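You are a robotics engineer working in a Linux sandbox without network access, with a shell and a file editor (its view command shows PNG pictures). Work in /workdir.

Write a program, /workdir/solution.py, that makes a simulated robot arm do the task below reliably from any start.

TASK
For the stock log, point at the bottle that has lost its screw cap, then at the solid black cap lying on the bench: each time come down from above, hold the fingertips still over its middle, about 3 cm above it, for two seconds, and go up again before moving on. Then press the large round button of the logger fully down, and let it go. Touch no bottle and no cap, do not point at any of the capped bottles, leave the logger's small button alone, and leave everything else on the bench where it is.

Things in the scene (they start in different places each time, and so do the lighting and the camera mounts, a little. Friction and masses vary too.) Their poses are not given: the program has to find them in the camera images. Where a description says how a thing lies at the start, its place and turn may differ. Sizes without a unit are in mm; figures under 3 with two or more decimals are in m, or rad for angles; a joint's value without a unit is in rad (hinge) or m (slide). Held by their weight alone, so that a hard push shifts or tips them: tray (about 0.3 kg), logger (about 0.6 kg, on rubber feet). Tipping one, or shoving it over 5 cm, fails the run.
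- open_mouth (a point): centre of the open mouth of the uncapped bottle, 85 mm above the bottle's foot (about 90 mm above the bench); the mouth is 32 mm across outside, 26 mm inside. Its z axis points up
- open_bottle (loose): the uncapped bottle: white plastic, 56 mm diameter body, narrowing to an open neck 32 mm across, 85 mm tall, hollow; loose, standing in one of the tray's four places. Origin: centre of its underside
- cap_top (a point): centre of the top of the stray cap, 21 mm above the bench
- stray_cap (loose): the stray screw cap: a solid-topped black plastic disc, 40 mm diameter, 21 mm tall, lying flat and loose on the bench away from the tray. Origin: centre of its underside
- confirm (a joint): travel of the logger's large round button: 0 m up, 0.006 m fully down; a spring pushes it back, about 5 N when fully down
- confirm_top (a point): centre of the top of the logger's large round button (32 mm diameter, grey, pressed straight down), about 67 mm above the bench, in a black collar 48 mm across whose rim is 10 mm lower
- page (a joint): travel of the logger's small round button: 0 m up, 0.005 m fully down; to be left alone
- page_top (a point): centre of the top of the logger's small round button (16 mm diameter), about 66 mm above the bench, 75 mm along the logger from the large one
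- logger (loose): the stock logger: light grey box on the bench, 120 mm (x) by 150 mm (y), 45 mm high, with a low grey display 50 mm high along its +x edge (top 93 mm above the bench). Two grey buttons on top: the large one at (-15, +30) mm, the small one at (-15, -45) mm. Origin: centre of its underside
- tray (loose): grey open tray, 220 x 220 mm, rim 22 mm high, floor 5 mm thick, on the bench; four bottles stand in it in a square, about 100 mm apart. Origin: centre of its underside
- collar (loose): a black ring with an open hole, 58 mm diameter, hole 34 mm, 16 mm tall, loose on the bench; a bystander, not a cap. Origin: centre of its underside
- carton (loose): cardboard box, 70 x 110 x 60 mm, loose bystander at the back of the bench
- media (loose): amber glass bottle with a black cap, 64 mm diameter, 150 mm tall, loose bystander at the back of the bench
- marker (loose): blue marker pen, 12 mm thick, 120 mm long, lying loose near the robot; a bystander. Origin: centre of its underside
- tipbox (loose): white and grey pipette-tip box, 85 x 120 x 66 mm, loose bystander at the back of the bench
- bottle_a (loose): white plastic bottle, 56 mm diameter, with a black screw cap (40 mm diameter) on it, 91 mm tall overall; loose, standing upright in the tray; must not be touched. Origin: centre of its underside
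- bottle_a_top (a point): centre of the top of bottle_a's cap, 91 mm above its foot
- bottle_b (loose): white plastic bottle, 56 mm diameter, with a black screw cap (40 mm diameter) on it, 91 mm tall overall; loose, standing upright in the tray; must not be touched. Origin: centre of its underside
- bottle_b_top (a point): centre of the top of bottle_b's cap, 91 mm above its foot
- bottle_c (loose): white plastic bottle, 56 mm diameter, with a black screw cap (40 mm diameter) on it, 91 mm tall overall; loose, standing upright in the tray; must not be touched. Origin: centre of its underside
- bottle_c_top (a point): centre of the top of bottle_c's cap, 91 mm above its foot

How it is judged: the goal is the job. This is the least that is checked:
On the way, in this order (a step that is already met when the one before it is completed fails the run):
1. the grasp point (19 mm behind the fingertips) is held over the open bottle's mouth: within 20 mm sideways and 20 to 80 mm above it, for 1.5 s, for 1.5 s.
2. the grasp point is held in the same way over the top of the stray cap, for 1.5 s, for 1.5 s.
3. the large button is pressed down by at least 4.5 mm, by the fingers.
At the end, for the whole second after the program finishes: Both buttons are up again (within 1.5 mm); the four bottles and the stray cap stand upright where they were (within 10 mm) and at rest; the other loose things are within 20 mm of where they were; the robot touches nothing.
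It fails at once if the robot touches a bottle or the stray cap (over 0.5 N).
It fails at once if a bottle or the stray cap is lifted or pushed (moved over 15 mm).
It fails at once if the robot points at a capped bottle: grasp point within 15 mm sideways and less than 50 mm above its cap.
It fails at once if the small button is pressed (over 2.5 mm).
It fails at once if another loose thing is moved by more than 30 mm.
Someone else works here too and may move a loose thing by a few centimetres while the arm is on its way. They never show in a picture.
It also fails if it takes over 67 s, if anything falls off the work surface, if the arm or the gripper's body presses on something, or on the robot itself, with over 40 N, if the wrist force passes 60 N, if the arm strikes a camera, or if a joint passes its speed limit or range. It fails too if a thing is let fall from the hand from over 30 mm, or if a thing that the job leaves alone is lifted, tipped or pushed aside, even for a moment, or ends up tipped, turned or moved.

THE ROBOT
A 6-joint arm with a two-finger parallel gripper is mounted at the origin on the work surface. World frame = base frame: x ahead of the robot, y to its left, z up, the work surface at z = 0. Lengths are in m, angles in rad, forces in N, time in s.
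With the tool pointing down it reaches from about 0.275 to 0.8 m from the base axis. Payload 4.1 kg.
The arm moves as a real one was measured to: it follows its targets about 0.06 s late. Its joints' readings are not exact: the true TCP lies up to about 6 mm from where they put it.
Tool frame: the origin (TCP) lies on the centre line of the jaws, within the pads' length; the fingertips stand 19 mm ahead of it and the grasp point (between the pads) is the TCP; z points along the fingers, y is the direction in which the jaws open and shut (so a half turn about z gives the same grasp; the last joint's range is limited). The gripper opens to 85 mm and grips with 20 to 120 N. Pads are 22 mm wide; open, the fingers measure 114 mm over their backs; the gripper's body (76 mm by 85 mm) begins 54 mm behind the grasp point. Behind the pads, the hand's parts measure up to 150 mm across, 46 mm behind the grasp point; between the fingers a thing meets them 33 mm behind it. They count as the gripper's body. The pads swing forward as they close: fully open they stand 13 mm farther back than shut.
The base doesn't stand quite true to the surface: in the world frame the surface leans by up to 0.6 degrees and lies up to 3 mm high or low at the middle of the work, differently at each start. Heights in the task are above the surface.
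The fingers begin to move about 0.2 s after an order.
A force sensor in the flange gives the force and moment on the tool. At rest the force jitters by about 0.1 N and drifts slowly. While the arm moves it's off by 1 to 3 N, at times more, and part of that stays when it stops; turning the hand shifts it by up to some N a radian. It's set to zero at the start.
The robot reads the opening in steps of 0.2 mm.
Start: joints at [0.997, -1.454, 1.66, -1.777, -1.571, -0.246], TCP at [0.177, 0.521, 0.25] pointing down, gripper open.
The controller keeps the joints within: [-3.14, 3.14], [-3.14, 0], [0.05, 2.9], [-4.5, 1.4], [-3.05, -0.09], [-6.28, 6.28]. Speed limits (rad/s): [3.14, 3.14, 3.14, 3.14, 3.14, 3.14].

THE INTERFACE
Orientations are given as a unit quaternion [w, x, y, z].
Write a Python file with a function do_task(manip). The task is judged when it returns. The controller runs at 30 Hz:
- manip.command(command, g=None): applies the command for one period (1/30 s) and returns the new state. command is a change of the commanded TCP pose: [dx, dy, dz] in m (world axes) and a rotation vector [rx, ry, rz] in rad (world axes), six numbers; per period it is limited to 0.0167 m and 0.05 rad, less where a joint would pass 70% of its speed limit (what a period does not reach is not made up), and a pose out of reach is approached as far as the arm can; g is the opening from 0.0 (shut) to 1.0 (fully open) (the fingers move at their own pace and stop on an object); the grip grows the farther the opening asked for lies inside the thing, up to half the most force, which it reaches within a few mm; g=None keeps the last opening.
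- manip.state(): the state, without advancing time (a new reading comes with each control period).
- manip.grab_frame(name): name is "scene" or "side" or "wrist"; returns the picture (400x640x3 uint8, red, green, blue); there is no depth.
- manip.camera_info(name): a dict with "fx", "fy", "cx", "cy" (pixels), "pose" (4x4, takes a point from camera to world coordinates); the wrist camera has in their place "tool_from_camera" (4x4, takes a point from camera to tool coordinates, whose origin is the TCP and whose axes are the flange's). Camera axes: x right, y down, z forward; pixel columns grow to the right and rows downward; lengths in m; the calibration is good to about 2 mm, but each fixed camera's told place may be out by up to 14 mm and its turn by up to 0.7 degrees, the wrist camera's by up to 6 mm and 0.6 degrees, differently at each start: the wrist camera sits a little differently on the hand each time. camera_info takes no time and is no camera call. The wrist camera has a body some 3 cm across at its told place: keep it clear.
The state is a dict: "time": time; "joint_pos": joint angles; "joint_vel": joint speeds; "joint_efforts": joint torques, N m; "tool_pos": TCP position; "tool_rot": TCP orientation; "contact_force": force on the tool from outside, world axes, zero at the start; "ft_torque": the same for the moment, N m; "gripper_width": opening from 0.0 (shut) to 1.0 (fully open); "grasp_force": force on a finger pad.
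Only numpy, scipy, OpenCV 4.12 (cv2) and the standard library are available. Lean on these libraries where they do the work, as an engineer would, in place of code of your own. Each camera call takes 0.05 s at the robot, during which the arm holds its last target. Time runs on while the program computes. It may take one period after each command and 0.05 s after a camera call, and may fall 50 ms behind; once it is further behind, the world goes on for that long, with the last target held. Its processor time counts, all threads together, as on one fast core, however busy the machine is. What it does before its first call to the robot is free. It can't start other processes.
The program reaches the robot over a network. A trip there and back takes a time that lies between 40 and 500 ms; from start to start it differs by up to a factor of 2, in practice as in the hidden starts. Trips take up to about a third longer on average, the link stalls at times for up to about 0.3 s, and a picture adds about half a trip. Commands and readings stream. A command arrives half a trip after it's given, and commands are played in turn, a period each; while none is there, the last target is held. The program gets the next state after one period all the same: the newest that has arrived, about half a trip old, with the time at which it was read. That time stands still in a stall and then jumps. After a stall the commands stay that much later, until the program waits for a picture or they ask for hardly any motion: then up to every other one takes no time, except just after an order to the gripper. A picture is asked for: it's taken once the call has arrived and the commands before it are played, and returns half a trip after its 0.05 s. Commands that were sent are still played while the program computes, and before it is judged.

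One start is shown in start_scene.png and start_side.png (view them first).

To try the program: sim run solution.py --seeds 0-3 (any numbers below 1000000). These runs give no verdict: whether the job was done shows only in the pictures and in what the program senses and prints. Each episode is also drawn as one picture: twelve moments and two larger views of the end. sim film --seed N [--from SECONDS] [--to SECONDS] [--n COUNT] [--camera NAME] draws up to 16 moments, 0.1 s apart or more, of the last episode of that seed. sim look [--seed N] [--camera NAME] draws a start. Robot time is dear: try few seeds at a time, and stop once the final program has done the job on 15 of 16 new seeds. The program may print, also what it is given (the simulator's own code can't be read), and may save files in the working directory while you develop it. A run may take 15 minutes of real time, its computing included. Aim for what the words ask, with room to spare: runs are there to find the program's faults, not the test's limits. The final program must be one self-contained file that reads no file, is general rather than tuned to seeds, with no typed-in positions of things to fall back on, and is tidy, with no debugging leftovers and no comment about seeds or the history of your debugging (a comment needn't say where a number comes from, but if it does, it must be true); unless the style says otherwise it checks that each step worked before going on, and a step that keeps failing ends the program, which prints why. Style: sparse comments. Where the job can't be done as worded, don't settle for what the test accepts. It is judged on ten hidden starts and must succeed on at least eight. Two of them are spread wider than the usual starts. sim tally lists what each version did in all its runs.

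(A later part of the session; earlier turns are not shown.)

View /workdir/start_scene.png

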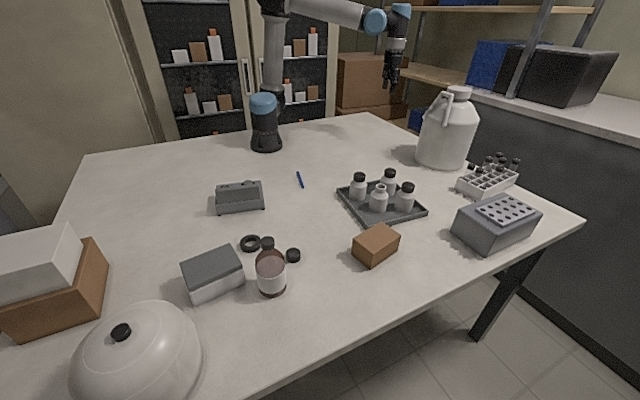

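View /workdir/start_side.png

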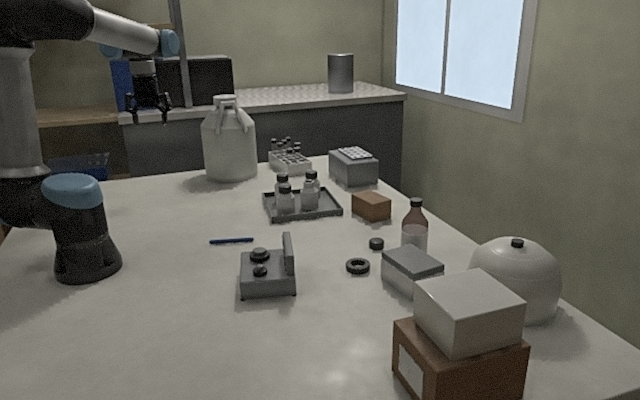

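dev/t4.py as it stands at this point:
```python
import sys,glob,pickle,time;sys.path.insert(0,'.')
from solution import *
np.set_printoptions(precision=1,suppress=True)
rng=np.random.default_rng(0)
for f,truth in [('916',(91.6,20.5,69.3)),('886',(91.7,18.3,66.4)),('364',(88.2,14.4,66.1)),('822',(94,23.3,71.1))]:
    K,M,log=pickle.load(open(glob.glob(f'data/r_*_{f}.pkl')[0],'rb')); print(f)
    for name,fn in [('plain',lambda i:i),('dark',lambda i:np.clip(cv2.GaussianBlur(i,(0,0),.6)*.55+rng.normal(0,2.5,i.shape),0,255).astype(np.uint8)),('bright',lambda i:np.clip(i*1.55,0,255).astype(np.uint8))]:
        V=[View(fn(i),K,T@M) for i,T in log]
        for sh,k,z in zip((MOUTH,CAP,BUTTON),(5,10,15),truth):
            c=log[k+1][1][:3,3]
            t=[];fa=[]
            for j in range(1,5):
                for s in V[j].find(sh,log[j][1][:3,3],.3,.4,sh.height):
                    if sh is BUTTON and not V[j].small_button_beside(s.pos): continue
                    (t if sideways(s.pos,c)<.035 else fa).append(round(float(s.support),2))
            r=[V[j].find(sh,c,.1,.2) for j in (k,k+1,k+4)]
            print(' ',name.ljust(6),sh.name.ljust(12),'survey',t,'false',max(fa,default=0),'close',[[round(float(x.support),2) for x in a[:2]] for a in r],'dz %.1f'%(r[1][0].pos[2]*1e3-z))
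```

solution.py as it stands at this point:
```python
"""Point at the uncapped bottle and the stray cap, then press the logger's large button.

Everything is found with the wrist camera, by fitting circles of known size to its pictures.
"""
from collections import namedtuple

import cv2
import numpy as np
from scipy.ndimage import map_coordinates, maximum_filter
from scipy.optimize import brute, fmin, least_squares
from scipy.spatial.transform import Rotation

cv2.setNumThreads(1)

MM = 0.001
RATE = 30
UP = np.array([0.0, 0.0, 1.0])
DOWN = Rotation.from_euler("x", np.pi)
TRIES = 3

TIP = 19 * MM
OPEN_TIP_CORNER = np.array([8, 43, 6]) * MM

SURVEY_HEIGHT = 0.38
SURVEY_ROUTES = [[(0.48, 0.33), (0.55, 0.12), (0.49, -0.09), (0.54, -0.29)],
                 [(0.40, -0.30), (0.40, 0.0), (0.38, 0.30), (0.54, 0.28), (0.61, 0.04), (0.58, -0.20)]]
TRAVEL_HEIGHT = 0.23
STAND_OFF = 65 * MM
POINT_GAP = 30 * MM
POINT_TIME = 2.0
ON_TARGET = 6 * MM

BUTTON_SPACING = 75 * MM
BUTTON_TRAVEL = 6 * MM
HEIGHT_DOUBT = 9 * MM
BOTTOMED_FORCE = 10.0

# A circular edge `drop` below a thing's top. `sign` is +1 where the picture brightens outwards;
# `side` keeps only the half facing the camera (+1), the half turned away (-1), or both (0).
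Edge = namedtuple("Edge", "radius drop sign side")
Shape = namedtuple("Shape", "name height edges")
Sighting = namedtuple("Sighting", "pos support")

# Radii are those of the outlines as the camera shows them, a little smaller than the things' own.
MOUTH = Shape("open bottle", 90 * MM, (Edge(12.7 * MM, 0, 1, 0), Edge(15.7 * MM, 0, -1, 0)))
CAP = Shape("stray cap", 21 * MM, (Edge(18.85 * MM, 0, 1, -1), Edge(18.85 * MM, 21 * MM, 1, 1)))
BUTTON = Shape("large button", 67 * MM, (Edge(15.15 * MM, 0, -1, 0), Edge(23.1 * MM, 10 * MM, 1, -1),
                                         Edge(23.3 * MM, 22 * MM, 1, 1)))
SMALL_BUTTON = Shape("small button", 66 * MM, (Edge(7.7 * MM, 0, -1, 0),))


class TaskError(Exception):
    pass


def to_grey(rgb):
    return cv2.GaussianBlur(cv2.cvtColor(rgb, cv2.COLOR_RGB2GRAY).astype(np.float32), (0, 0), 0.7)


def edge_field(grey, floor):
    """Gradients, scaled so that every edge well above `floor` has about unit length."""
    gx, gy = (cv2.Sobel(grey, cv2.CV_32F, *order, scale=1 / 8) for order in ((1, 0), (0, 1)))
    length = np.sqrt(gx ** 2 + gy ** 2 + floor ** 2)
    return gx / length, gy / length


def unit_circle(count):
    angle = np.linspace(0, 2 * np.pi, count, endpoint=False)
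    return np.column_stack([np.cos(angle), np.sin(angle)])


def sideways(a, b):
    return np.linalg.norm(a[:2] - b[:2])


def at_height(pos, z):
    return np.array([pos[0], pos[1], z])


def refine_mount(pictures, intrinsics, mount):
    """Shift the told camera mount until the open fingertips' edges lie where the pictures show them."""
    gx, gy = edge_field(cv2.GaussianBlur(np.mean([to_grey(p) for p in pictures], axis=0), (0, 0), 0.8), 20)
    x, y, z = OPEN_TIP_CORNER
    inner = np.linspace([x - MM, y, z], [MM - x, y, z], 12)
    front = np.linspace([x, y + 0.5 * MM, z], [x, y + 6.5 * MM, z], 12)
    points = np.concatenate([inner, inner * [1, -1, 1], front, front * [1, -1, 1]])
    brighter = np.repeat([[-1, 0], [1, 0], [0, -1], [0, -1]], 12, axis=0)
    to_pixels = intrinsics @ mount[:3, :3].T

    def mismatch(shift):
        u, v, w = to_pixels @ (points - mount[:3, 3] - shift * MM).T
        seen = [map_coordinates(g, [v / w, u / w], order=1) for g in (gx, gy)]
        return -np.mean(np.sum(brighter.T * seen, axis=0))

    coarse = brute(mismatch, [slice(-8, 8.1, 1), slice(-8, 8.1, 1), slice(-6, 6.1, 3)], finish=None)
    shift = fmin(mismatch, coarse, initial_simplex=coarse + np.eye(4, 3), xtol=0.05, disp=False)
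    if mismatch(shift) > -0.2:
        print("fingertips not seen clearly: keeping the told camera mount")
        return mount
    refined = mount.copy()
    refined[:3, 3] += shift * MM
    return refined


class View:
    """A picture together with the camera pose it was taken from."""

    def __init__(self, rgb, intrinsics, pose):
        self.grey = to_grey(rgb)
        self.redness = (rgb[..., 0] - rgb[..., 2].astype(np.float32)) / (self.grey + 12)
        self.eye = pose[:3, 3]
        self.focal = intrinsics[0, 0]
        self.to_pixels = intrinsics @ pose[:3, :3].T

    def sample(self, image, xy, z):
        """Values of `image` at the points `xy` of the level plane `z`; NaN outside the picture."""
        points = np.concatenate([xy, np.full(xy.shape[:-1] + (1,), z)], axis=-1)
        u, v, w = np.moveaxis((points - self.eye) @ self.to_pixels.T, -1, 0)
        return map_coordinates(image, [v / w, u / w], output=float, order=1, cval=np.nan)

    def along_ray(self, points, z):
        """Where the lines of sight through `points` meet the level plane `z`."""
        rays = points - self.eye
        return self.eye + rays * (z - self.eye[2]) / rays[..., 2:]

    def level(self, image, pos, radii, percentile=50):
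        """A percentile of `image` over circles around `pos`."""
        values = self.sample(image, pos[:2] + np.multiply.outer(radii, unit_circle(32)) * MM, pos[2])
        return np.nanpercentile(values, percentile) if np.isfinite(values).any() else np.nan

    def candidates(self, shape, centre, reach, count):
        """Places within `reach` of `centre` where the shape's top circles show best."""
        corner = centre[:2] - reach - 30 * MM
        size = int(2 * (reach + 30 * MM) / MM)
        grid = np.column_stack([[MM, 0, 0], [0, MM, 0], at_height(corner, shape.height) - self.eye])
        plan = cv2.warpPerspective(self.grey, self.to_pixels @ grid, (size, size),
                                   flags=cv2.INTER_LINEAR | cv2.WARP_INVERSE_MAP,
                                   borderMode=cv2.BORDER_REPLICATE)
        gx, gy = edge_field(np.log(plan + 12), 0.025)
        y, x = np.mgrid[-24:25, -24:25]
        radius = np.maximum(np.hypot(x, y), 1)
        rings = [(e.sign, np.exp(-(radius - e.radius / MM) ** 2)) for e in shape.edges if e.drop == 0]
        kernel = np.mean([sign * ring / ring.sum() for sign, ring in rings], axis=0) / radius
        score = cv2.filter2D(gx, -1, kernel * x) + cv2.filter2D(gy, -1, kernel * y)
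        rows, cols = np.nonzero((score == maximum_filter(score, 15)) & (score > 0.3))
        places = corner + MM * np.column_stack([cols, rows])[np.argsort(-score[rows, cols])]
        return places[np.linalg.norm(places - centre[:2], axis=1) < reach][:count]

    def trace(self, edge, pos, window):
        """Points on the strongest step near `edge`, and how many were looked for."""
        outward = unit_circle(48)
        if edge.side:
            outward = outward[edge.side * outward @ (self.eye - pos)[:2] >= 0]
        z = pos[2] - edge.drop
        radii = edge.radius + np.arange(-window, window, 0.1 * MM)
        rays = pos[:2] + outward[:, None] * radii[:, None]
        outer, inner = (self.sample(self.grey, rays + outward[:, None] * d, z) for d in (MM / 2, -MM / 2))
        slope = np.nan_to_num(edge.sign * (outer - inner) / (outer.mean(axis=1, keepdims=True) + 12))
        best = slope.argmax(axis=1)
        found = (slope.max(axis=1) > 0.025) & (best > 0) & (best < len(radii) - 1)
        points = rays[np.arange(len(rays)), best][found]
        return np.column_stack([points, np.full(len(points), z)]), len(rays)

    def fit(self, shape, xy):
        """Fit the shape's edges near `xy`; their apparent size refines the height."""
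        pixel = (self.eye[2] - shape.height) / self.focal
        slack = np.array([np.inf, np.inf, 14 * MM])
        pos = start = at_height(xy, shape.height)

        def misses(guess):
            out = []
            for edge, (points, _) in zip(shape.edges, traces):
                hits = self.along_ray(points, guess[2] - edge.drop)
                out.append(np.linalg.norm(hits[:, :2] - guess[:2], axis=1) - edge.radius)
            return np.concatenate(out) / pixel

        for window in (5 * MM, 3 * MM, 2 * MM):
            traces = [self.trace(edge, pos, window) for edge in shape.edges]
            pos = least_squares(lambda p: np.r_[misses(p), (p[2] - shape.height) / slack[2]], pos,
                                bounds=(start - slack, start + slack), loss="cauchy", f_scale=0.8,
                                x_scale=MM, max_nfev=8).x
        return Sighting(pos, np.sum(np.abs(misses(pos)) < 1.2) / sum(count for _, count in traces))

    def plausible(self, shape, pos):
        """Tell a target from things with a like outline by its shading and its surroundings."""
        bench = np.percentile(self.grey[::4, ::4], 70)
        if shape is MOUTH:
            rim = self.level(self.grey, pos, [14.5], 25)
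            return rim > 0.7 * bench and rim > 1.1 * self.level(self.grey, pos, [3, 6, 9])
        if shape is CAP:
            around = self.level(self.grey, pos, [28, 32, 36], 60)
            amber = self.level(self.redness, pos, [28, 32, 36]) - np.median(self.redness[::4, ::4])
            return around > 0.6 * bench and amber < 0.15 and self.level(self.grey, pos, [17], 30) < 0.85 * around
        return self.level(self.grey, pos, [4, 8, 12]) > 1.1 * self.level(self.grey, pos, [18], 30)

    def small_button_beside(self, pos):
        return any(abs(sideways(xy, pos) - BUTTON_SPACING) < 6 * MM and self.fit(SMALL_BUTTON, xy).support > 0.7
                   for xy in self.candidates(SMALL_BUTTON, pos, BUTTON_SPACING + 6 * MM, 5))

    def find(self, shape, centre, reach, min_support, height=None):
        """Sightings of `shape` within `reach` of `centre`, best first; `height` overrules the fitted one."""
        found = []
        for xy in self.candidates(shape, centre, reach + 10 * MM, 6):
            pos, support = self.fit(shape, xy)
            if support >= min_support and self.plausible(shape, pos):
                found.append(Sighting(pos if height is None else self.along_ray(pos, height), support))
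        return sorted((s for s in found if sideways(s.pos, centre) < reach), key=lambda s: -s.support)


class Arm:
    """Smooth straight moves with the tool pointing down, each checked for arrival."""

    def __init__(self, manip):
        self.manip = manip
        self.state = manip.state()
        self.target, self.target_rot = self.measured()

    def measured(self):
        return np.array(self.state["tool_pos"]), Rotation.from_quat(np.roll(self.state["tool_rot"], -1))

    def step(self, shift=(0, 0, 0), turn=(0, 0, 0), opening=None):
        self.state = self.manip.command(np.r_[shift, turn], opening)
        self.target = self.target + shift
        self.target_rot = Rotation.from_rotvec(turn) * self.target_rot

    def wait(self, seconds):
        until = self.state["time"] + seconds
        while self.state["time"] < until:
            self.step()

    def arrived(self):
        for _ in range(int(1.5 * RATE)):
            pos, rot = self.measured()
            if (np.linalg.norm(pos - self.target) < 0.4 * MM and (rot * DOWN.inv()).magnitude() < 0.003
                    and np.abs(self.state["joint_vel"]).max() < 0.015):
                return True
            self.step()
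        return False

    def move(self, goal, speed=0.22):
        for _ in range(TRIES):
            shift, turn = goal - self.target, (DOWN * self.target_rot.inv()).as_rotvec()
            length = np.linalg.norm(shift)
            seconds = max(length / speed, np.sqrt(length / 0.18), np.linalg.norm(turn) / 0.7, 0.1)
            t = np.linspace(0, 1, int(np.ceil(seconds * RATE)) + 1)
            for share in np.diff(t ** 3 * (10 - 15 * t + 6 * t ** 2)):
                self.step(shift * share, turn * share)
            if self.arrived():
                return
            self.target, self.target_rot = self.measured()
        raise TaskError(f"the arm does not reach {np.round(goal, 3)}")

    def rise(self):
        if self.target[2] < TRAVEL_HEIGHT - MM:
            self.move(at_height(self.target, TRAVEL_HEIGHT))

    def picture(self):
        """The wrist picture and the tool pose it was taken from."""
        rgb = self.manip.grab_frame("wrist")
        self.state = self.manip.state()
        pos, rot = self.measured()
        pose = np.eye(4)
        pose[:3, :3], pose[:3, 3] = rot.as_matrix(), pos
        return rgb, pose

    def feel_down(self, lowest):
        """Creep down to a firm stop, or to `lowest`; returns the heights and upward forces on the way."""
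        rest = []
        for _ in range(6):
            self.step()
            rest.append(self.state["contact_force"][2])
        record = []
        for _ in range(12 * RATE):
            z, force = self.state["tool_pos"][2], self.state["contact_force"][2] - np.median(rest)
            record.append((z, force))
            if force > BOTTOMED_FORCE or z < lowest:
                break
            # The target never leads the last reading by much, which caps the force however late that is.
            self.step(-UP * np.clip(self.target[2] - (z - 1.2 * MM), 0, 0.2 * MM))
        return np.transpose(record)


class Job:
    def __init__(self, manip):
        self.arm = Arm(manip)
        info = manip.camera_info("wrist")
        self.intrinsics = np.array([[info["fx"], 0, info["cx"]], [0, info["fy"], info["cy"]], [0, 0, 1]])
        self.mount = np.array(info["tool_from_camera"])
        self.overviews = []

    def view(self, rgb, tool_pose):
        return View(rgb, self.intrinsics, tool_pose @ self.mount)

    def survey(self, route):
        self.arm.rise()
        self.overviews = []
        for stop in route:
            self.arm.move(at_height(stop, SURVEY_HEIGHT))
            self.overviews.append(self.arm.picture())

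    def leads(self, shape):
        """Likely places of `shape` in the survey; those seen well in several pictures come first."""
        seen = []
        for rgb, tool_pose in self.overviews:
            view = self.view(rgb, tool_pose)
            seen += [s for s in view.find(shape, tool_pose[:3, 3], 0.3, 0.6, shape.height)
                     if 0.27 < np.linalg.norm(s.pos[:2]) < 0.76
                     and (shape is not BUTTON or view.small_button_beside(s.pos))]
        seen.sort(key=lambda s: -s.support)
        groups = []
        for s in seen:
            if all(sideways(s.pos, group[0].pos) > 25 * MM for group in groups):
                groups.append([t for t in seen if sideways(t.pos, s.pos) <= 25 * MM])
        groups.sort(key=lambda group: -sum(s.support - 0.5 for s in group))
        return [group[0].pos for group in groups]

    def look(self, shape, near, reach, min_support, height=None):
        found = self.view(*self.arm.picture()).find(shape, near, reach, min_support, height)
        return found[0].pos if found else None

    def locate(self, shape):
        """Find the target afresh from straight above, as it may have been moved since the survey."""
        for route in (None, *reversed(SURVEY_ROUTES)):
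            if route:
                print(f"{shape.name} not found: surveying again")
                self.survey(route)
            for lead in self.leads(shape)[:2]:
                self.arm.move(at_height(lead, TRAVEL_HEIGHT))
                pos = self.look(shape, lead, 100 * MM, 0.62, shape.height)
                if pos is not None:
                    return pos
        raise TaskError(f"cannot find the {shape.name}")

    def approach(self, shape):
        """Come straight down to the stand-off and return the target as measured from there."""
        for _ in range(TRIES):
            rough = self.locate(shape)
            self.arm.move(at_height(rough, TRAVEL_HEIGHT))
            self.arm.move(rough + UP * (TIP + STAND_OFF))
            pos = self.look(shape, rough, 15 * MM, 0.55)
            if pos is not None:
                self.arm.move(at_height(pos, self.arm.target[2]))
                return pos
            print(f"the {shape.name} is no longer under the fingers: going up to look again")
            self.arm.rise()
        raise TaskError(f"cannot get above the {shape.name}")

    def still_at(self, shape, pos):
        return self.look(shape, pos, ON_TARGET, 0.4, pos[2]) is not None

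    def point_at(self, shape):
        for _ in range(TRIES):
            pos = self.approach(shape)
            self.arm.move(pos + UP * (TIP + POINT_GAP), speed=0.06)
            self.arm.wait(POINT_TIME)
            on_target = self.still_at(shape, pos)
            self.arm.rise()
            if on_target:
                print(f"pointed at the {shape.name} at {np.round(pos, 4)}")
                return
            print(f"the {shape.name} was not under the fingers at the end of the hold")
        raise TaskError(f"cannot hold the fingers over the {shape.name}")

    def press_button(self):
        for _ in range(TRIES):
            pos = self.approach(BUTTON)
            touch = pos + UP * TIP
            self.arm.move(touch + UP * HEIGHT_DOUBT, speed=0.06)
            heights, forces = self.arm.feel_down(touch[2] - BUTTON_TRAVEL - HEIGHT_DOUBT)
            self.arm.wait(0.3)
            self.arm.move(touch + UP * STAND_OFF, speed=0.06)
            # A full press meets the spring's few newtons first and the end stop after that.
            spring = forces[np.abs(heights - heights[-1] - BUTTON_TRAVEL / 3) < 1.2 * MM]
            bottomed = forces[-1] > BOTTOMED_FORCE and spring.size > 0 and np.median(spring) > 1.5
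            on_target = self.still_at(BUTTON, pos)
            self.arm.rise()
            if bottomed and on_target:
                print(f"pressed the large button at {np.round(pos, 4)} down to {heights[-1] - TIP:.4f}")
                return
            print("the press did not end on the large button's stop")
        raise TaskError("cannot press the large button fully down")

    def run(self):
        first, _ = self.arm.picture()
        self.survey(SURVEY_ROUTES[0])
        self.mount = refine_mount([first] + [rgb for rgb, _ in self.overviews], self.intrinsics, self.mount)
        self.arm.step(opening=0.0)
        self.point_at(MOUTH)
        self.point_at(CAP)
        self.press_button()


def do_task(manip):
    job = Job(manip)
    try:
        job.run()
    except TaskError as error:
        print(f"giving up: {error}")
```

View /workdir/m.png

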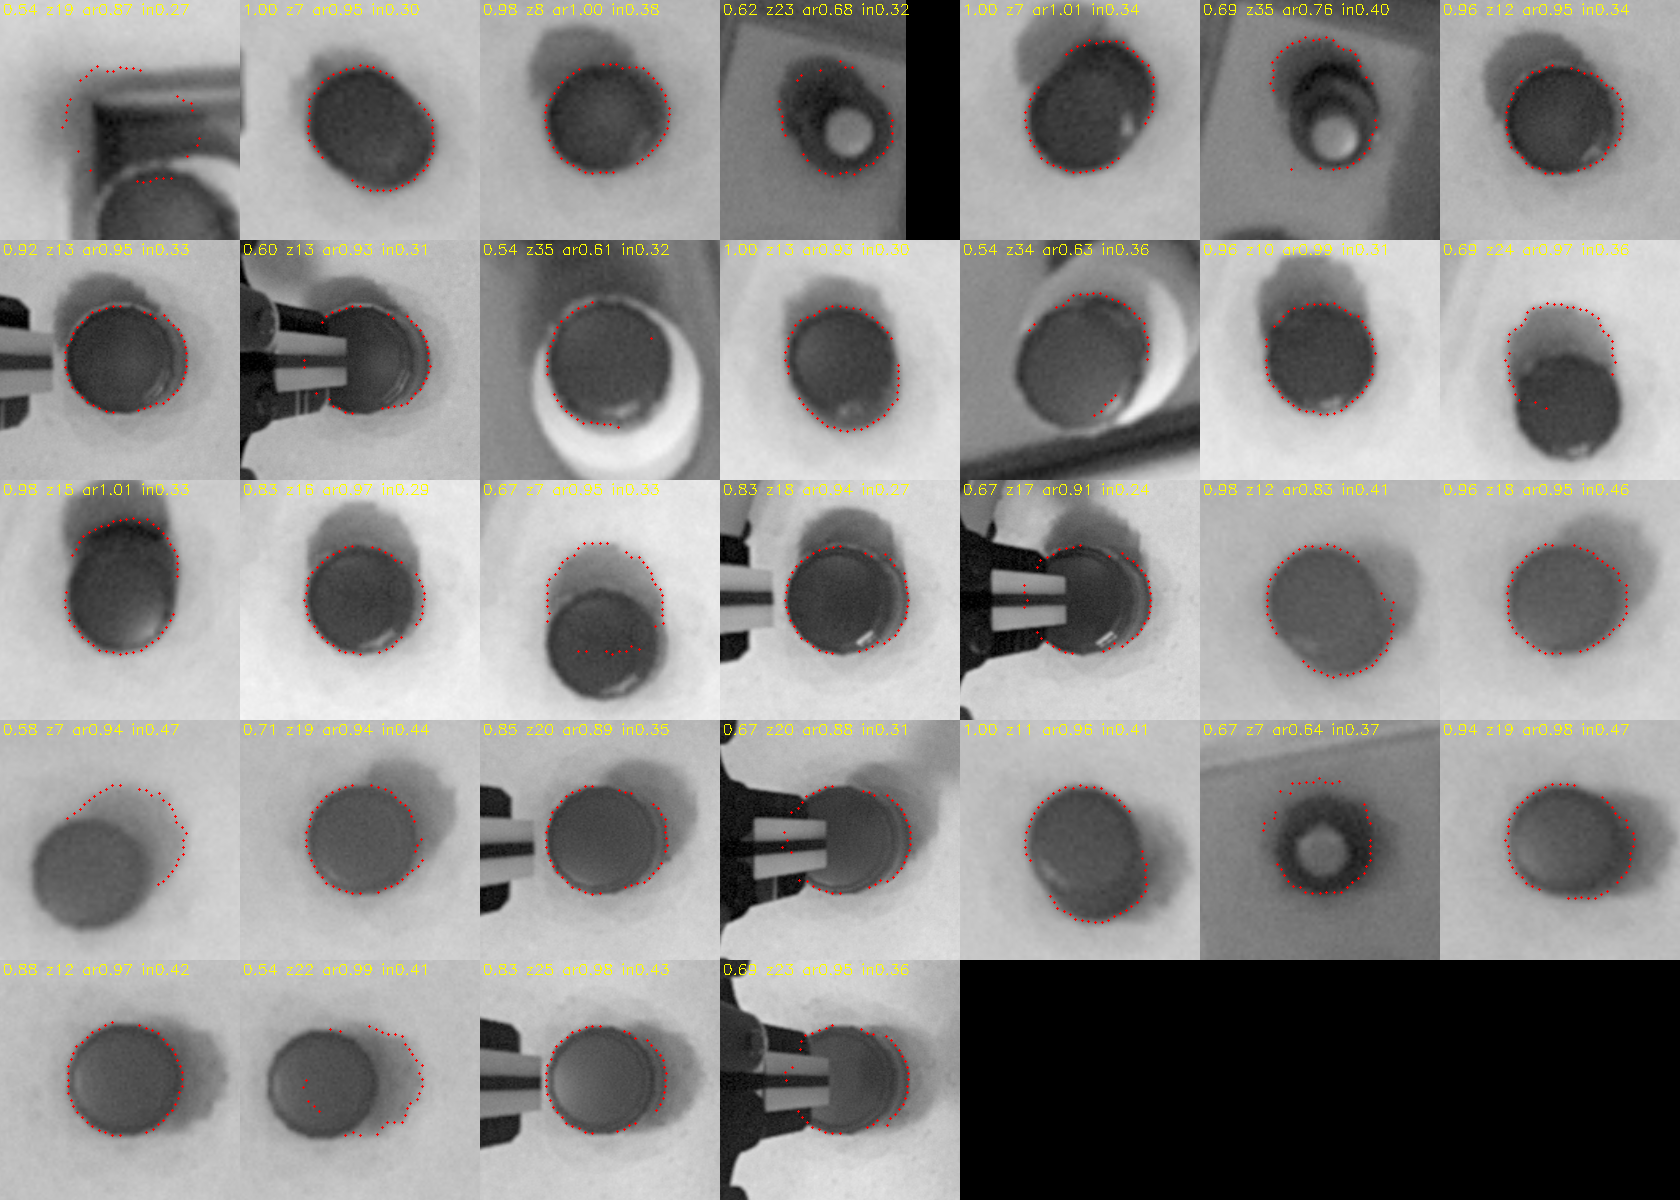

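```bash
cd /workdir; python3 - <<'E'
s=open('solution.py').read()
def rep(a,b):
    global s
    assert s.count(a)==1,a
    s=s.replace(a,b)
rep('"name height edges")','"name height contrast edges")')
i=s.index('MOUTH = Shape'); j=s.index('\n\nclass TaskError')
s=s[:i]+'''MOUTH = Shape("open bottle", 90 * MM, 0.025, (Edge(12.7 * MM, 0, 1, 0), Edge(15.7 * MM, 0, -1, 0)))
CAP = Shape("stray cap", 21 * MM, 0.045, (Edge(18.85 * MM, 0, 1, -1), Edge(18.85 * MM, 21 * MM, 1, 1)))
BUTTON = Shape("large button", 67 * MM, 0.025, (Edge(15.15 * MM, 0, -1, 0), Edge(23.1 * MM, 10 * MM, 1, -1),
                                                Edge(23.3 * MM, 22 * MM, 1, 1)))
SMALL_BUTTON = Shape("small button", 66 * MM, 0.025, (Edge(7.7 * MM, 0, -1, 0),))
'''+s[j:]
rep("def trace(self, edge, pos, window):","def trace(self, edge, pos, window, contrast):")
rep("slope.max(axis=1) > 0.025","slope.max(axis=1) > contrast")
rep("self.trace(edge, pos, window)","self.trace(edge, pos, window, shape.contrast)")
rep("[14.5], 25)","[14.2], 45)")
rep('''            return around > 0.6 * bench and amber < 0.15 and self.level(self.grey, pos, [17], 30) < 0.85 * around
''','''            dark = self.level(self.grey, pos, [17], 30) < 0.85 * around
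            return (dark and around > 0.6 * bench and amber < 0.15
                    and not self.small_button_at(self.along_ray(pos, SMALL_BUTTON.height), 0, 15 * MM))
''')
rep('''    def small_button_beside(self, pos):
        return any(abs(sideways(xy, pos) - BUTTON_SPACING) < 6 * MM and self.fit(SMALL_BUTTON, xy).support > 0.7
                   for xy in self.candidates(SMALL_BUTTON, pos, BUTTON_SPACING + 6 * MM, 5))
''','''    def small_button_at(self, pos, distance, slack):
        return any(sideways(xy, pos) >= distance - slack and self.fit(SMALL_BUTTON, xy).support > 0.7
                   for xy in self.candidates(SMALL_BUTTON, pos, distance + slack, 5))
''')
rep("view.small_button_beside(s.pos)","view.small_button_at(s.pos, BUTTON_SPACING, 6 * MM)")
rep("rough, 15 * MM, 0.55)","rough, 25 * MM, 0.55)")
open('solution.py','w').write(s)
E
sed -i 's/small_button_beside(s.pos)/small_button_at(s.pos,.075,.006)/' dev/t4.py; python3 dev/t4.py | grep -v "large"
cat solution.py dev/tail.py - > dev/fault.py <<'E'

_once = set()
def first(k):
    r = k not in _once; _once.add(k); return r
_leads, _still, _ap2 = Job.leads, Job.still_at, Job.approach
Job.leads = lambda self, sh: [] if sh is CAP and first("leads") else _leads(self, sh)
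def _ap3(self, sh):
    pos = _ap2(self, sh)
    if sh is MOUTH and first("off"):
        pos = pos + [0, .012, 0]; self.arm.move(at_height(pos, self.arm.target[2]))
    return pos
Job.approach = _ap3
E
sim run dev/fault.py --seeds 5
```

```text
916
  plain  open bottle  survey [0.78, 0.94] false 0 close [[0.82], [0.88], [0.64]] dz 0.5
  plain  stray cap    survey [0.94, 0.96] false 0.42 close [[0.71, 0.46], [0.85, 0.33], [0.67, 0.23]] dz -0.2
  dark   open bottle  survey [0.75, 0.92] false 0 close [[0.81], [0.86], [0.67]] dz 0.8
  dark   stray cap    survey [0.92, 0.94, 0.58] false 0.46 close [[0.77, 0.38], [0.9, 0.31], [0.69, 0.21]] dz 0.2
  bright open bottle  survey [0.78, 0.94] false 0 close [[0.76], [0.81], [0.62]] dz 0.8
  bright stray cap    survey [0.96, 0.98, 0.46] false 0.42 close [[0.71, 0.44], [0.85, 0.33], [0.67, 0.21]] dz -0.2
886
  plain  open bottle  survey [0.98, 0.92, 0.96] false 0 close [[0.73], [0.9], [0.65]] dz -0.8
  plain  stray cap    survey [1.0, 0.96, 0.67] false 0.52 close [[0.81, 0.56], [0.83, 0.35], [0.69, 0.23]] dz -0.4
  dark   open bottle  survey [0.93, 0.81, 0.93] false 0 close [[0.73], [0.89], [0.61]] dz -1.0
  dark   stray cap    survey [0.98, 0.96, 0.69, 0.96, 0.44] false 0.5 close [[0.88, 0.52], [0.81, 0.29], [0.62, 0.25]] dz -0.4
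  bright open bottle  survey [0.98, 0.91, 0.96] false 0 close [[0.69], [0.67], [0.55]] dz -0.5
  bright stray cap    survey [0.98, 0.96, 0.69] false 0.54 close [[0.83, 0.56], [0.83], [0.65, 0.23]] dz -0.3
364
  plain  open bottle  survey [0.91, 0.94] false 0 close [[0.94], [0.95], [0.72]] dz -0.4
  plain  stray cap    survey [1.0, 1.0] false 0.52 close [[0.96, 0.27], [0.92, 0.25], [0.62, 0.29]] dz -1.2
  dark   open bottle  survey [0.85, 0.92] false 0 close [[0.91], [0.93], [0.68]] dz -0.3
  dark   stray cap    survey [1.0, 0.98] false 0.58 close [[0.96], [0.92], [0.62, 0.23]] dz -1.2
  bright open bottle  survey [0.85, 0.94] false 0 close [[0.73], [0.57], [0.5]] dz 0.0
  bright stray cap    survey [0.98, 1.0] false 0.52 close [[0.21], [0.94, 0.25], [0.62, 0.29]] dz -1.3
822
  plain  open bottle  survey [0.88, 0.86] false 0 close [[0.92], [0.92], [0.51]] dz -0.1
  plain  stray cap    survey [1.0, 1.0, 0.94, 0.46] false 0.48 close [[0.88, 0.46], [0.83, 0.4], [0.69, 0.25]] dz 1.2
  dark   open bottle  survey [0.84, 0.81] false 0 close [[0.92], [0.95], [0.48]] dz 0.5
  dark   stray cap    survey [0.98, 0.88] false 0.46 close [[0.85, 0.42], [0.83, 0.48], [0.65, 0.29]] dz 0.7
  bright open bottle  survey [0.89, 0.86] false 0 close [[0.92], [0.91], [0.5]] dz 0.6
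  bright stray cap    survey [1.0, 1.0, 0.94, 0.5] false 0.48 close [[0.88, 0.46], [0.85, 0.35], [0.69, 0.35]] dz 0.9
seed 5: ran (50.33 s, 2.48 s of it while the program computed)
  peaks (forces smoothed over 0.04 s; joint_speed as a share of its limit): {'wrist_N': 20.27, 'joint_speed': 0.33}
  printed:
      t=9.5 #5 open bottle tcp z 230 ['[538.3 150.7  90. ] 0.80']
      t=10.5 #6 open bottle tcp z 174 ['[538.8 150.9  91. ] 0.84']
      t=14.0 #7 open bottle tcp z 140 []
    the open bottle was not under the fingers at the end of the hold
      t=15.8 #8 open bottle tcp z 230 ['[538.3 150.8  90. ] 0.79']
      t=16.9 #9 open bottle tcp z 174 ['[538.8 151.   91. ] 0.85']
      t=19.9 #10 open bottle tcp z 140 ['[539.2 151.1  91. ] 0.60']
    pointed at the open bottle at [0.5388 0.151  0.091 ]
    stray cap not found: surveying again
      t=32.9 #17 stray cap tcp z 230 ['[598.4  19.6  21. ] 0.81', '[606.3   6.7  21. ] 0.44']
      t=34.4 #18 stray cap tcp z 105 ['[600.2  19.6  20.1] 0.77']
      t=37.7 #19 stray cap tcp z 69 ['[600.2  19.9  20.1] 0.52']
    pointed at the stray cap at [0.6002 0.0196 0.0201]
      t=41.0 #20 large button tcp z 230 ['[ 488.6 -208.9   67. ] 0.90', '[ 475.5 -117.3   67. ] 0.34']
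      t=42.3 #21 large button tcp z 151 ['[ 488.9 -209.1   65.8] 0.82']
      stop z 59.4 f 10.1 -> top 65.6 spring 3.7 n 83 free -0.2 0.1
      t=48.1 #22 large button tcp z 150 ['[ 488.9 -209.    65.8] 0.79']
    pressed the large button at [ 0.4889 -0.2091  0.0658] down to 0.0594
      mount [-4.2 -2.  -2.1] data/r_1799224204_932.pkl
seed 5 drawn, picture: /workdir/pics/film_10_5.png
1 run
```

```bash
cd /workdir; cat > dev/t6.py <<'E'
import sys,glob,pickle;sys.path.insert(0,'.')
from solution import *
import solution
rng=np.random.default_rng(0)
S=[SMALL_BUTTON._replace(contrast=c) for c in (.025,.05,.07,.09)]
View.small_button_at=lambda *a:False
R={'cap':[], 'btn':[]}
for f in sorted(glob.glob('data/r_*')):
    K,M,log=pickle.load(open(f,'rb'))
    for fn in (lambda i:i,lambda i:np.clip(cv2.GaussianBlur(i,(0,0),.6)*.55+rng.normal(0,2.5,i.shape),0,255).astype(np.uint8),lambda i:np.clip(i*1.55,0,255).astype(np.uint8)):
      for im,T in log[1:]:
        if T[2,3]<.2: continue
        v=View(fn(im),K,T@M)
        for s in v.find(CAP,T[:3,3],.3,.78):
            c=v.candidates(SMALL_BUTTON,v.along_ray(s.pos,.066),.015,5)
            R['cap'].append([max([v.fit(q,xy).support for xy in c],default=0) for q in S])
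        for s in v.find(BUTTON,T[:3,3],.3,.75,.067):
            c=[x for x in v.candidates(SMALL_BUTTON,s.pos,.081,5) if sideways(x,s.pos)>.069]
            if c: R['btn'].append([max([v.fit(q,xy).support for xy in c],default=0) for q in S])
for k,r in R.items(): print(k,len(r));print(np.percentile(r,[0,5,20,50,80,95,100],axis=0).round(2).T)
E
python3 dev/t6.py
```

```text
cap 71
[[0.   0.   0.   0.46 0.62 0.72 0.96]
 [0.   0.   0.   0.21 0.38 0.42 0.96]
 [0.   0.   0.   0.06 0.29 0.35 0.96]
 [0.   0.   0.   0.   0.23 0.34 0.96]]
btn 59
[[0.62 0.83 0.93 1.   1.   1.   1.  ]
 [0.62 0.72 0.93 1.   1.   1.   1.  ]
 [0.62 0.68 0.92 1.   1.   1.   1.  ]
 [0.52 0.62 0.91 0.98 1.   1.   1.  ]]
```

```bash
cd /workdir; python3 - <<'E'
s=open('solution.py').read()
def rep(a,b):
    global s
    assert s.count(a)==1,a
    s=s.replace(a,b)
rep("66 * MM, 0.025","66 * MM, 0.06")
rep("xy).support > 0.7","xy).support > 0.6")
rep("100 * MM, 0.62,","100 * MM, 0.58,")
rep("25 * MM, 0.55)","25 * MM, 0.5)")
rep("ON_TARGET, 0.4,","ON_TARGET, 0.36,")
rep("        self.arm.step(opening=0.0)\n","        self.arm.shut()\n")
rep('''    def picture(self):''','''    def shut(self):
        for _ in range(4 * RATE):
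            self.step(opening=0.0)
            if self.state["gripper_width"] < 0.03:
                return
        raise TaskError("the gripper does not shut")

    def picture(self):''')
rep('''        """Sightings of `shape` within `reach` of `centre`, best first; `height` overrules the fitted one."""''','''        """Sightings within `reach` of `centre`, best first; `height` overrules the fitted one."""''')
rep('''Sighting = namedtuple("Sighting", "pos support")
''','''# `support` is the share of a shape's outline that the picture confirms.
Sighting = namedtuple("Sighting", "pos support")
''')
rep('''    job = Job(manip)
    try:
        job.run()
''','''    try:
        Job(manip).run()
''')
open('solution.py','w').write(s)
E
python3 dev/t4.py | grep "stray"; sim run solution.py --seeds 100-103
```

```text
  plain  stray cap    survey [0.94, 0.96] false 0.42 close [[0.71, 0.46], [0.85, 0.33], [0.67, 0.23]] dz -0.2
  dark   stray cap    survey [0.92, 0.94, 0.58] false 0.46 close [[0.77, 0.38], [0.9, 0.31], [0.69, 0.21]] dz 0.2
  bright stray cap    survey [0.96, 0.98, 0.46] false 0.42 close [[0.71, 0.44], [0.85, 0.33], [0.67, 0.21]] dz -0.2
  plain  stray cap    survey [1.0, 0.96, 0.67, 0.98] false 0.52 close [[0.81, 0.56], [0.83, 0.35], [0.69, 0.23]] dz -0.4
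  dark   stray cap    survey [0.98, 0.96, 0.69, 0.96, 0.44] false 0.5 close [[0.88, 0.52], [0.81, 0.29], [0.62, 0.25]] dz -0.4
  bright stray cap    survey [0.98, 0.96, 0.69, 0.98] false 0.54 close [[0.83, 0.56], [0.83], [0.65, 0.23]] dz -0.3
  plain  stray cap    survey [1.0, 0.98, 1.0] false 0.52 close [[0.96, 0.27], [0.92, 0.25], [0.62, 0.29]] dz -1.2
  dark   stray cap    survey [1.0, 0.96, 0.98] false 0.58 close [[0.96], [0.92], [0.62, 0.23]] dz -1.2
  bright stray cap    survey [0.98, 0.98, 1.0] false 0.52 close [[0.96, 0.21], [0.94, 0.25], [0.62, 0.29]] dz -1.3
  plain  stray cap    survey [1.0, 1.0, 0.94, 0.46] false 0.48 close [[0.88, 0.46], [0.83, 0.4], [0.69, 0.25]] dz 1.2
  dark   stray cap    survey [0.98, 0.88] false 0.46 close [[0.85, 0.42], [0.83, 0.48], [0.65, 0.29]] dz 0.7
  bright stray cap    survey [1.0, 1.0, 0.94, 0.5] false 0.48 close [[0.88, 0.46], [0.85, 0.35], [0.69, 0.35]] dz 0.9
seed 100: ran (36.74 s, 1.32 s of it while the program computed)
  peaks (forces smoothed over 0.04 s; joint_speed as a share of its limit): {'wrist_N': 17.86, 'joint_speed': 0.26}
  printed:
    pointed at the open bottle at [0.4512 0.3407 0.092 ]
    pointed at the stray cap at [ 0.5221 -0.3681  0.0192]
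    pressed the large button at [ 0.6353 -0.0458  0.0672] down to 0.0613
seed 101: ran (37.6 s, 1.45 s of it while the program computed)
  peaks (forces smoothed over 0.04 s; joint_speed as a share of its limit): {'wrist_N': 20.98, 'joint_speed': 0.3}
  printed:
    pointed at the open bottle at [0.4653 0.2623 0.0873]
    pointed at the stray cap at [ 0.4122 -0.3407  0.0182]
    pressed the large button at [ 0.532  -0.0592  0.066 ] down to 0.0598
seed 102: ran (36.81 s, 1.49 s of it while the program computed)
  peaks (forces smoothed over 0.04 s; joint_speed as a share of its limit): {'wrist_N': 21.69, 'joint_speed': 0.25}; upsets: ['logger was moved 26 mm at 26.0 s']
  printed:
    pointed at the open bottle at [0.5139 0.3822 0.0913]
    pointed at the stray cap at [0.6556 0.0137 0.0176]
    pressed the large button at [ 0.5122 -0.1731  0.0666] down to 0.0592
seed 103: ran (35.59 s, 1.36 s of it while the program computed)
  peaks (forces smoothed over 0.04 s; joint_speed as a share of its limit): {'wrist_N': 17.8, 'joint_speed': 0.24}; upsets: ['logger was moved 18 mm at 25.3 s']
  printed:
    pointed at the open bottle at [0.4941 0.2829 0.0887]
    pointed at the stray cap at [0.6597 0.0214 0.0173]
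    pressed the large button at [ 0.539  -0.2393  0.065 ] down to 0.0594
seed 100 drawn, picture: /workdir/pics/film_14_100.png
seed 101 drawn, picture: /workdir/pics/film_14_101.png
seed 102 drawn, picture: /workdir/pics/film_14_102.png
seed 103 drawn, picture: /workdir/pics/film_14_103.png
4 run
```

```bash
cd /workdir; cat > dev/sheet.sh <<'E'
fs=""
for s in "$@"; do fs="$fs $(sim film --seed $s --from 11 --to 35 --n 16 --camera wrist | sed 's/picture: //')"; done
python3 - $fs <<'P'
import sys,cv2,numpy as np
im=[cv2.imread(f) for f in sys.argv[1:]]
im=[cv2.resize(i,None,fx=.8,fy=.8,interpolation=cv2.INTER_AREA) for i in im]
cv2.imwrite('m.png',np.vstack([np.hstack(im[:2]),np.hstack(im[2:])]))
P
E
bash dev/sheet.sh 100 101 102 103; sim run solution.py --seeds 104-107
```

View /workdir/m.png

```text
seed 104: ran (35.14 s, 1.27 s of it while the program computed)
  peaks (forces smoothed over 0.04 s; joint_speed as a share of its limit): {'wrist_N': 16.43, 'joint_speed': 0.25}
  printed:
    pointed at the open bottle at [0.492  0.1809 0.0924]
    pointed at the stray cap at [ 0.5191 -0.2071  0.0207]
    pressed the large button at [0.6683 0.0596 0.0681] down to 0.0615
seed 105: ran (38.47 s, 2.11 s of it while the program computed)
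  peaks (forces smoothed over 0.04 s; joint_speed as a share of its limit): {'wrist_N': 26.13, 'joint_speed': 0.29}; upsets: ['logger was moved 29 mm at 26.2 s']
  printed:
    pointed at the open bottle at [0.6004 0.1997 0.093 ]
    pointed at the stray cap at [ 0.6566 -0.0073  0.021 ]
    the large button is no longer under the fingers: going up to look again
    pressed the large button at [ 0.4548 -0.1029  0.0716] down to 0.0653
seed 106: ran (34.95 s, 1.43 s of it while the program computed)
  peaks (forces smoothed over 0.04 s; joint_speed as a share of its limit): {'wrist_N': 19.99, 'joint_speed': 0.26}
  printed:
    pointed at the open bottle at [0.4964 0.1489 0.0909]
    pointed at the stray cap at [0.5359 0.0436 0.0201]
    pressed the large button at [ 0.4349 -0.3291  0.0662] down to 0.0590
seed 107: ran (34.41 s, 1.48 s of it while the program computed)
  peaks (forces smoothed over 0.04 s; joint_speed as a share of its limit): {'wrist_N': 21.86, 'joint_speed': 0.23}
  printed:
    pointed at the open bottle at [0.5478 0.1852 0.0893]
    pointed at the stray cap at [ 0.6056 -0.2781  0.0195]
    pressed the large button at [ 0.5411 -0.0938  0.069 ] down to 0.0621
seed 104 drawn, picture: /workdir/pics/film_18_104.png
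seed 105 drawn, picture: /workdir/pics/film_18_105.png
seed 106 drawn, picture: /workdir/pics/film_18_106.png
seed 107 drawn, picture: /workdir/pics/film_18_107.png
4 run
```

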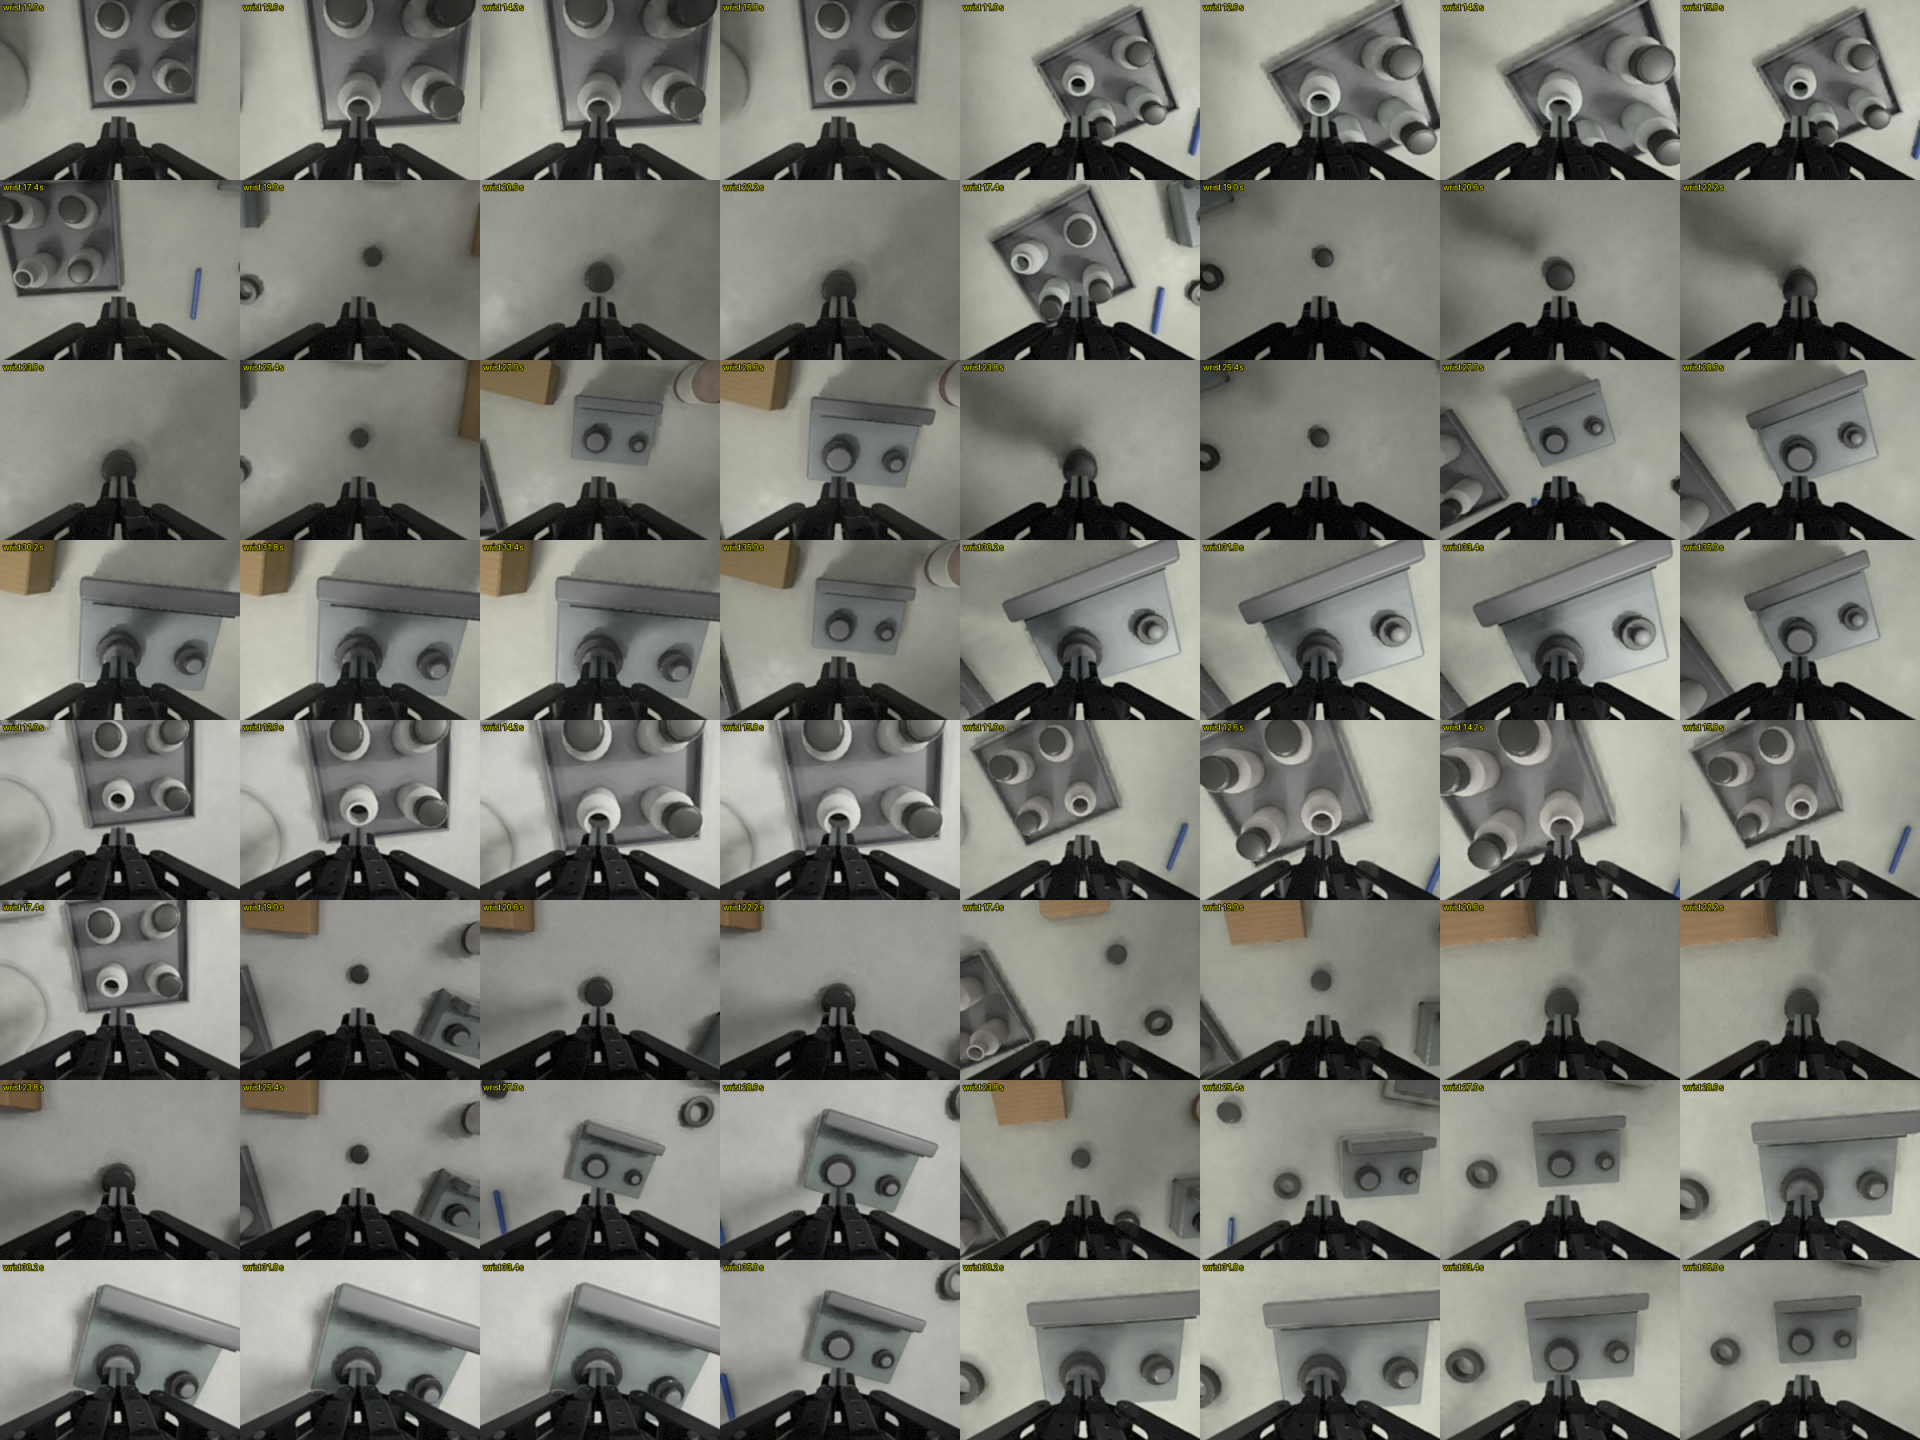

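```bash
cd /workdir; cat > dev/cov.py <<'E'
import sys,glob,pickle;sys.path.insert(0,'.')
from solution import *
K,M,log=pickle.load(open(glob.glob('data/r_*_932.pkl')[0],'rb'))
def mask(ims):
    m=(np.max([to_grey(i) for i in ims],0)<48).astype(np.uint8); m[:255]=0
    return 1.-cv2.dilate(m,np.ones((15,15)))
free=[mask([l[0] for l in log[:5]]),mask([l[0] for l in log[11:17]])]
def vis(r,stop,p,z,rad):
    T=np.eye(4);T[:3,:3]=DOWN.as_matrix();T[:3,3]=[*stop,SURVEY_HEIGHT]
    v=View(log[0][0][:4,:4],K,T@M)
    return np.mean(np.nan_to_num(v.sample(free[r],p+unit_circle(12)*rad,z))>.5)>.85 and sideways(p,T[:3,3])<.3
ys=np.arange(.52,-.53,-.04)
for n,z,rad in(('mouth',.09,.016),('cap',.021,.021),('button',.067,.024)):
    print(n,'y .52 .. -.52   (#: both routes, 0/1: that route only)')
    for x in np.arange(.76,.27,-.03):
        row=''
        for y in ys:
            p=np.array([x,y]); ok=[any(vis(r,s,p,z,rad) and (n!='button' or vis(r,s,p+[.03,-.069],z,.008)) for s in SURVEY_ROUTES[r]) for r in (0,1)]
            row+='#' if all(ok) else '0' if ok[0] else '1' if ok[1] else '.'
        print(f'{x:.2f}',row)
E
python3 dev/cov.py
```

```text
mouth y .52 .. -.52   (#: both routes, 0/1: that route only)
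0.76 ...........................
0.73 ......1111111111111........
0.70 .....11111111111111111111..
0.67 ....0############111111111.
0.64 111#######################0
0.61 111#######################0
0.58 ##########################0
0.55 ##########################0
0.52 ###########################
0.49 ###########################
0.46 ###########################
0.43 ########################1##
0.40 ########################11#
0.37 #1######################111
0.34 11######################111
0.31 11######################111
0.28 11######111110#####1...1111
cap y .52 .. -.52   (#: both routes, 0/1: that route only)
0.76 ...........................
0.73 ......1111111111111........
0.70 .....11111111111111111111..
0.67 1111######################0
0.64 111#######################0
0.61 ##########################0
0.58 ##########################0
0.55 ##########################0
0.52 ###########################
0.49 ###########################
0.46 ###########################
0.43 ###########################
0.40 ########################11#
0.37 ########################111
0.34 11######################111
0.31 11######################111
0.28 11######################111
button y .52 .. -.52   (#: both routes, 0/1: that route only)
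0.76 ...........................
0.73 ...........................
0.70 .....1111111111111.........
0.67 .....1111111111111111111...
0.64 111#####################00.
0.61 111#####################00.
0.58 ########################00.
0.55 ########################00.
0.52 ########################000
0.49 ##########################0
0.46 ##########################.
0.43 ########################1#1
0.40 ########################111
0.37 #1##########1#########11111
0.34 11##########1#########11111
0.31 11##########1####1####11111
0.28 11#####11111.0###11....111.
```

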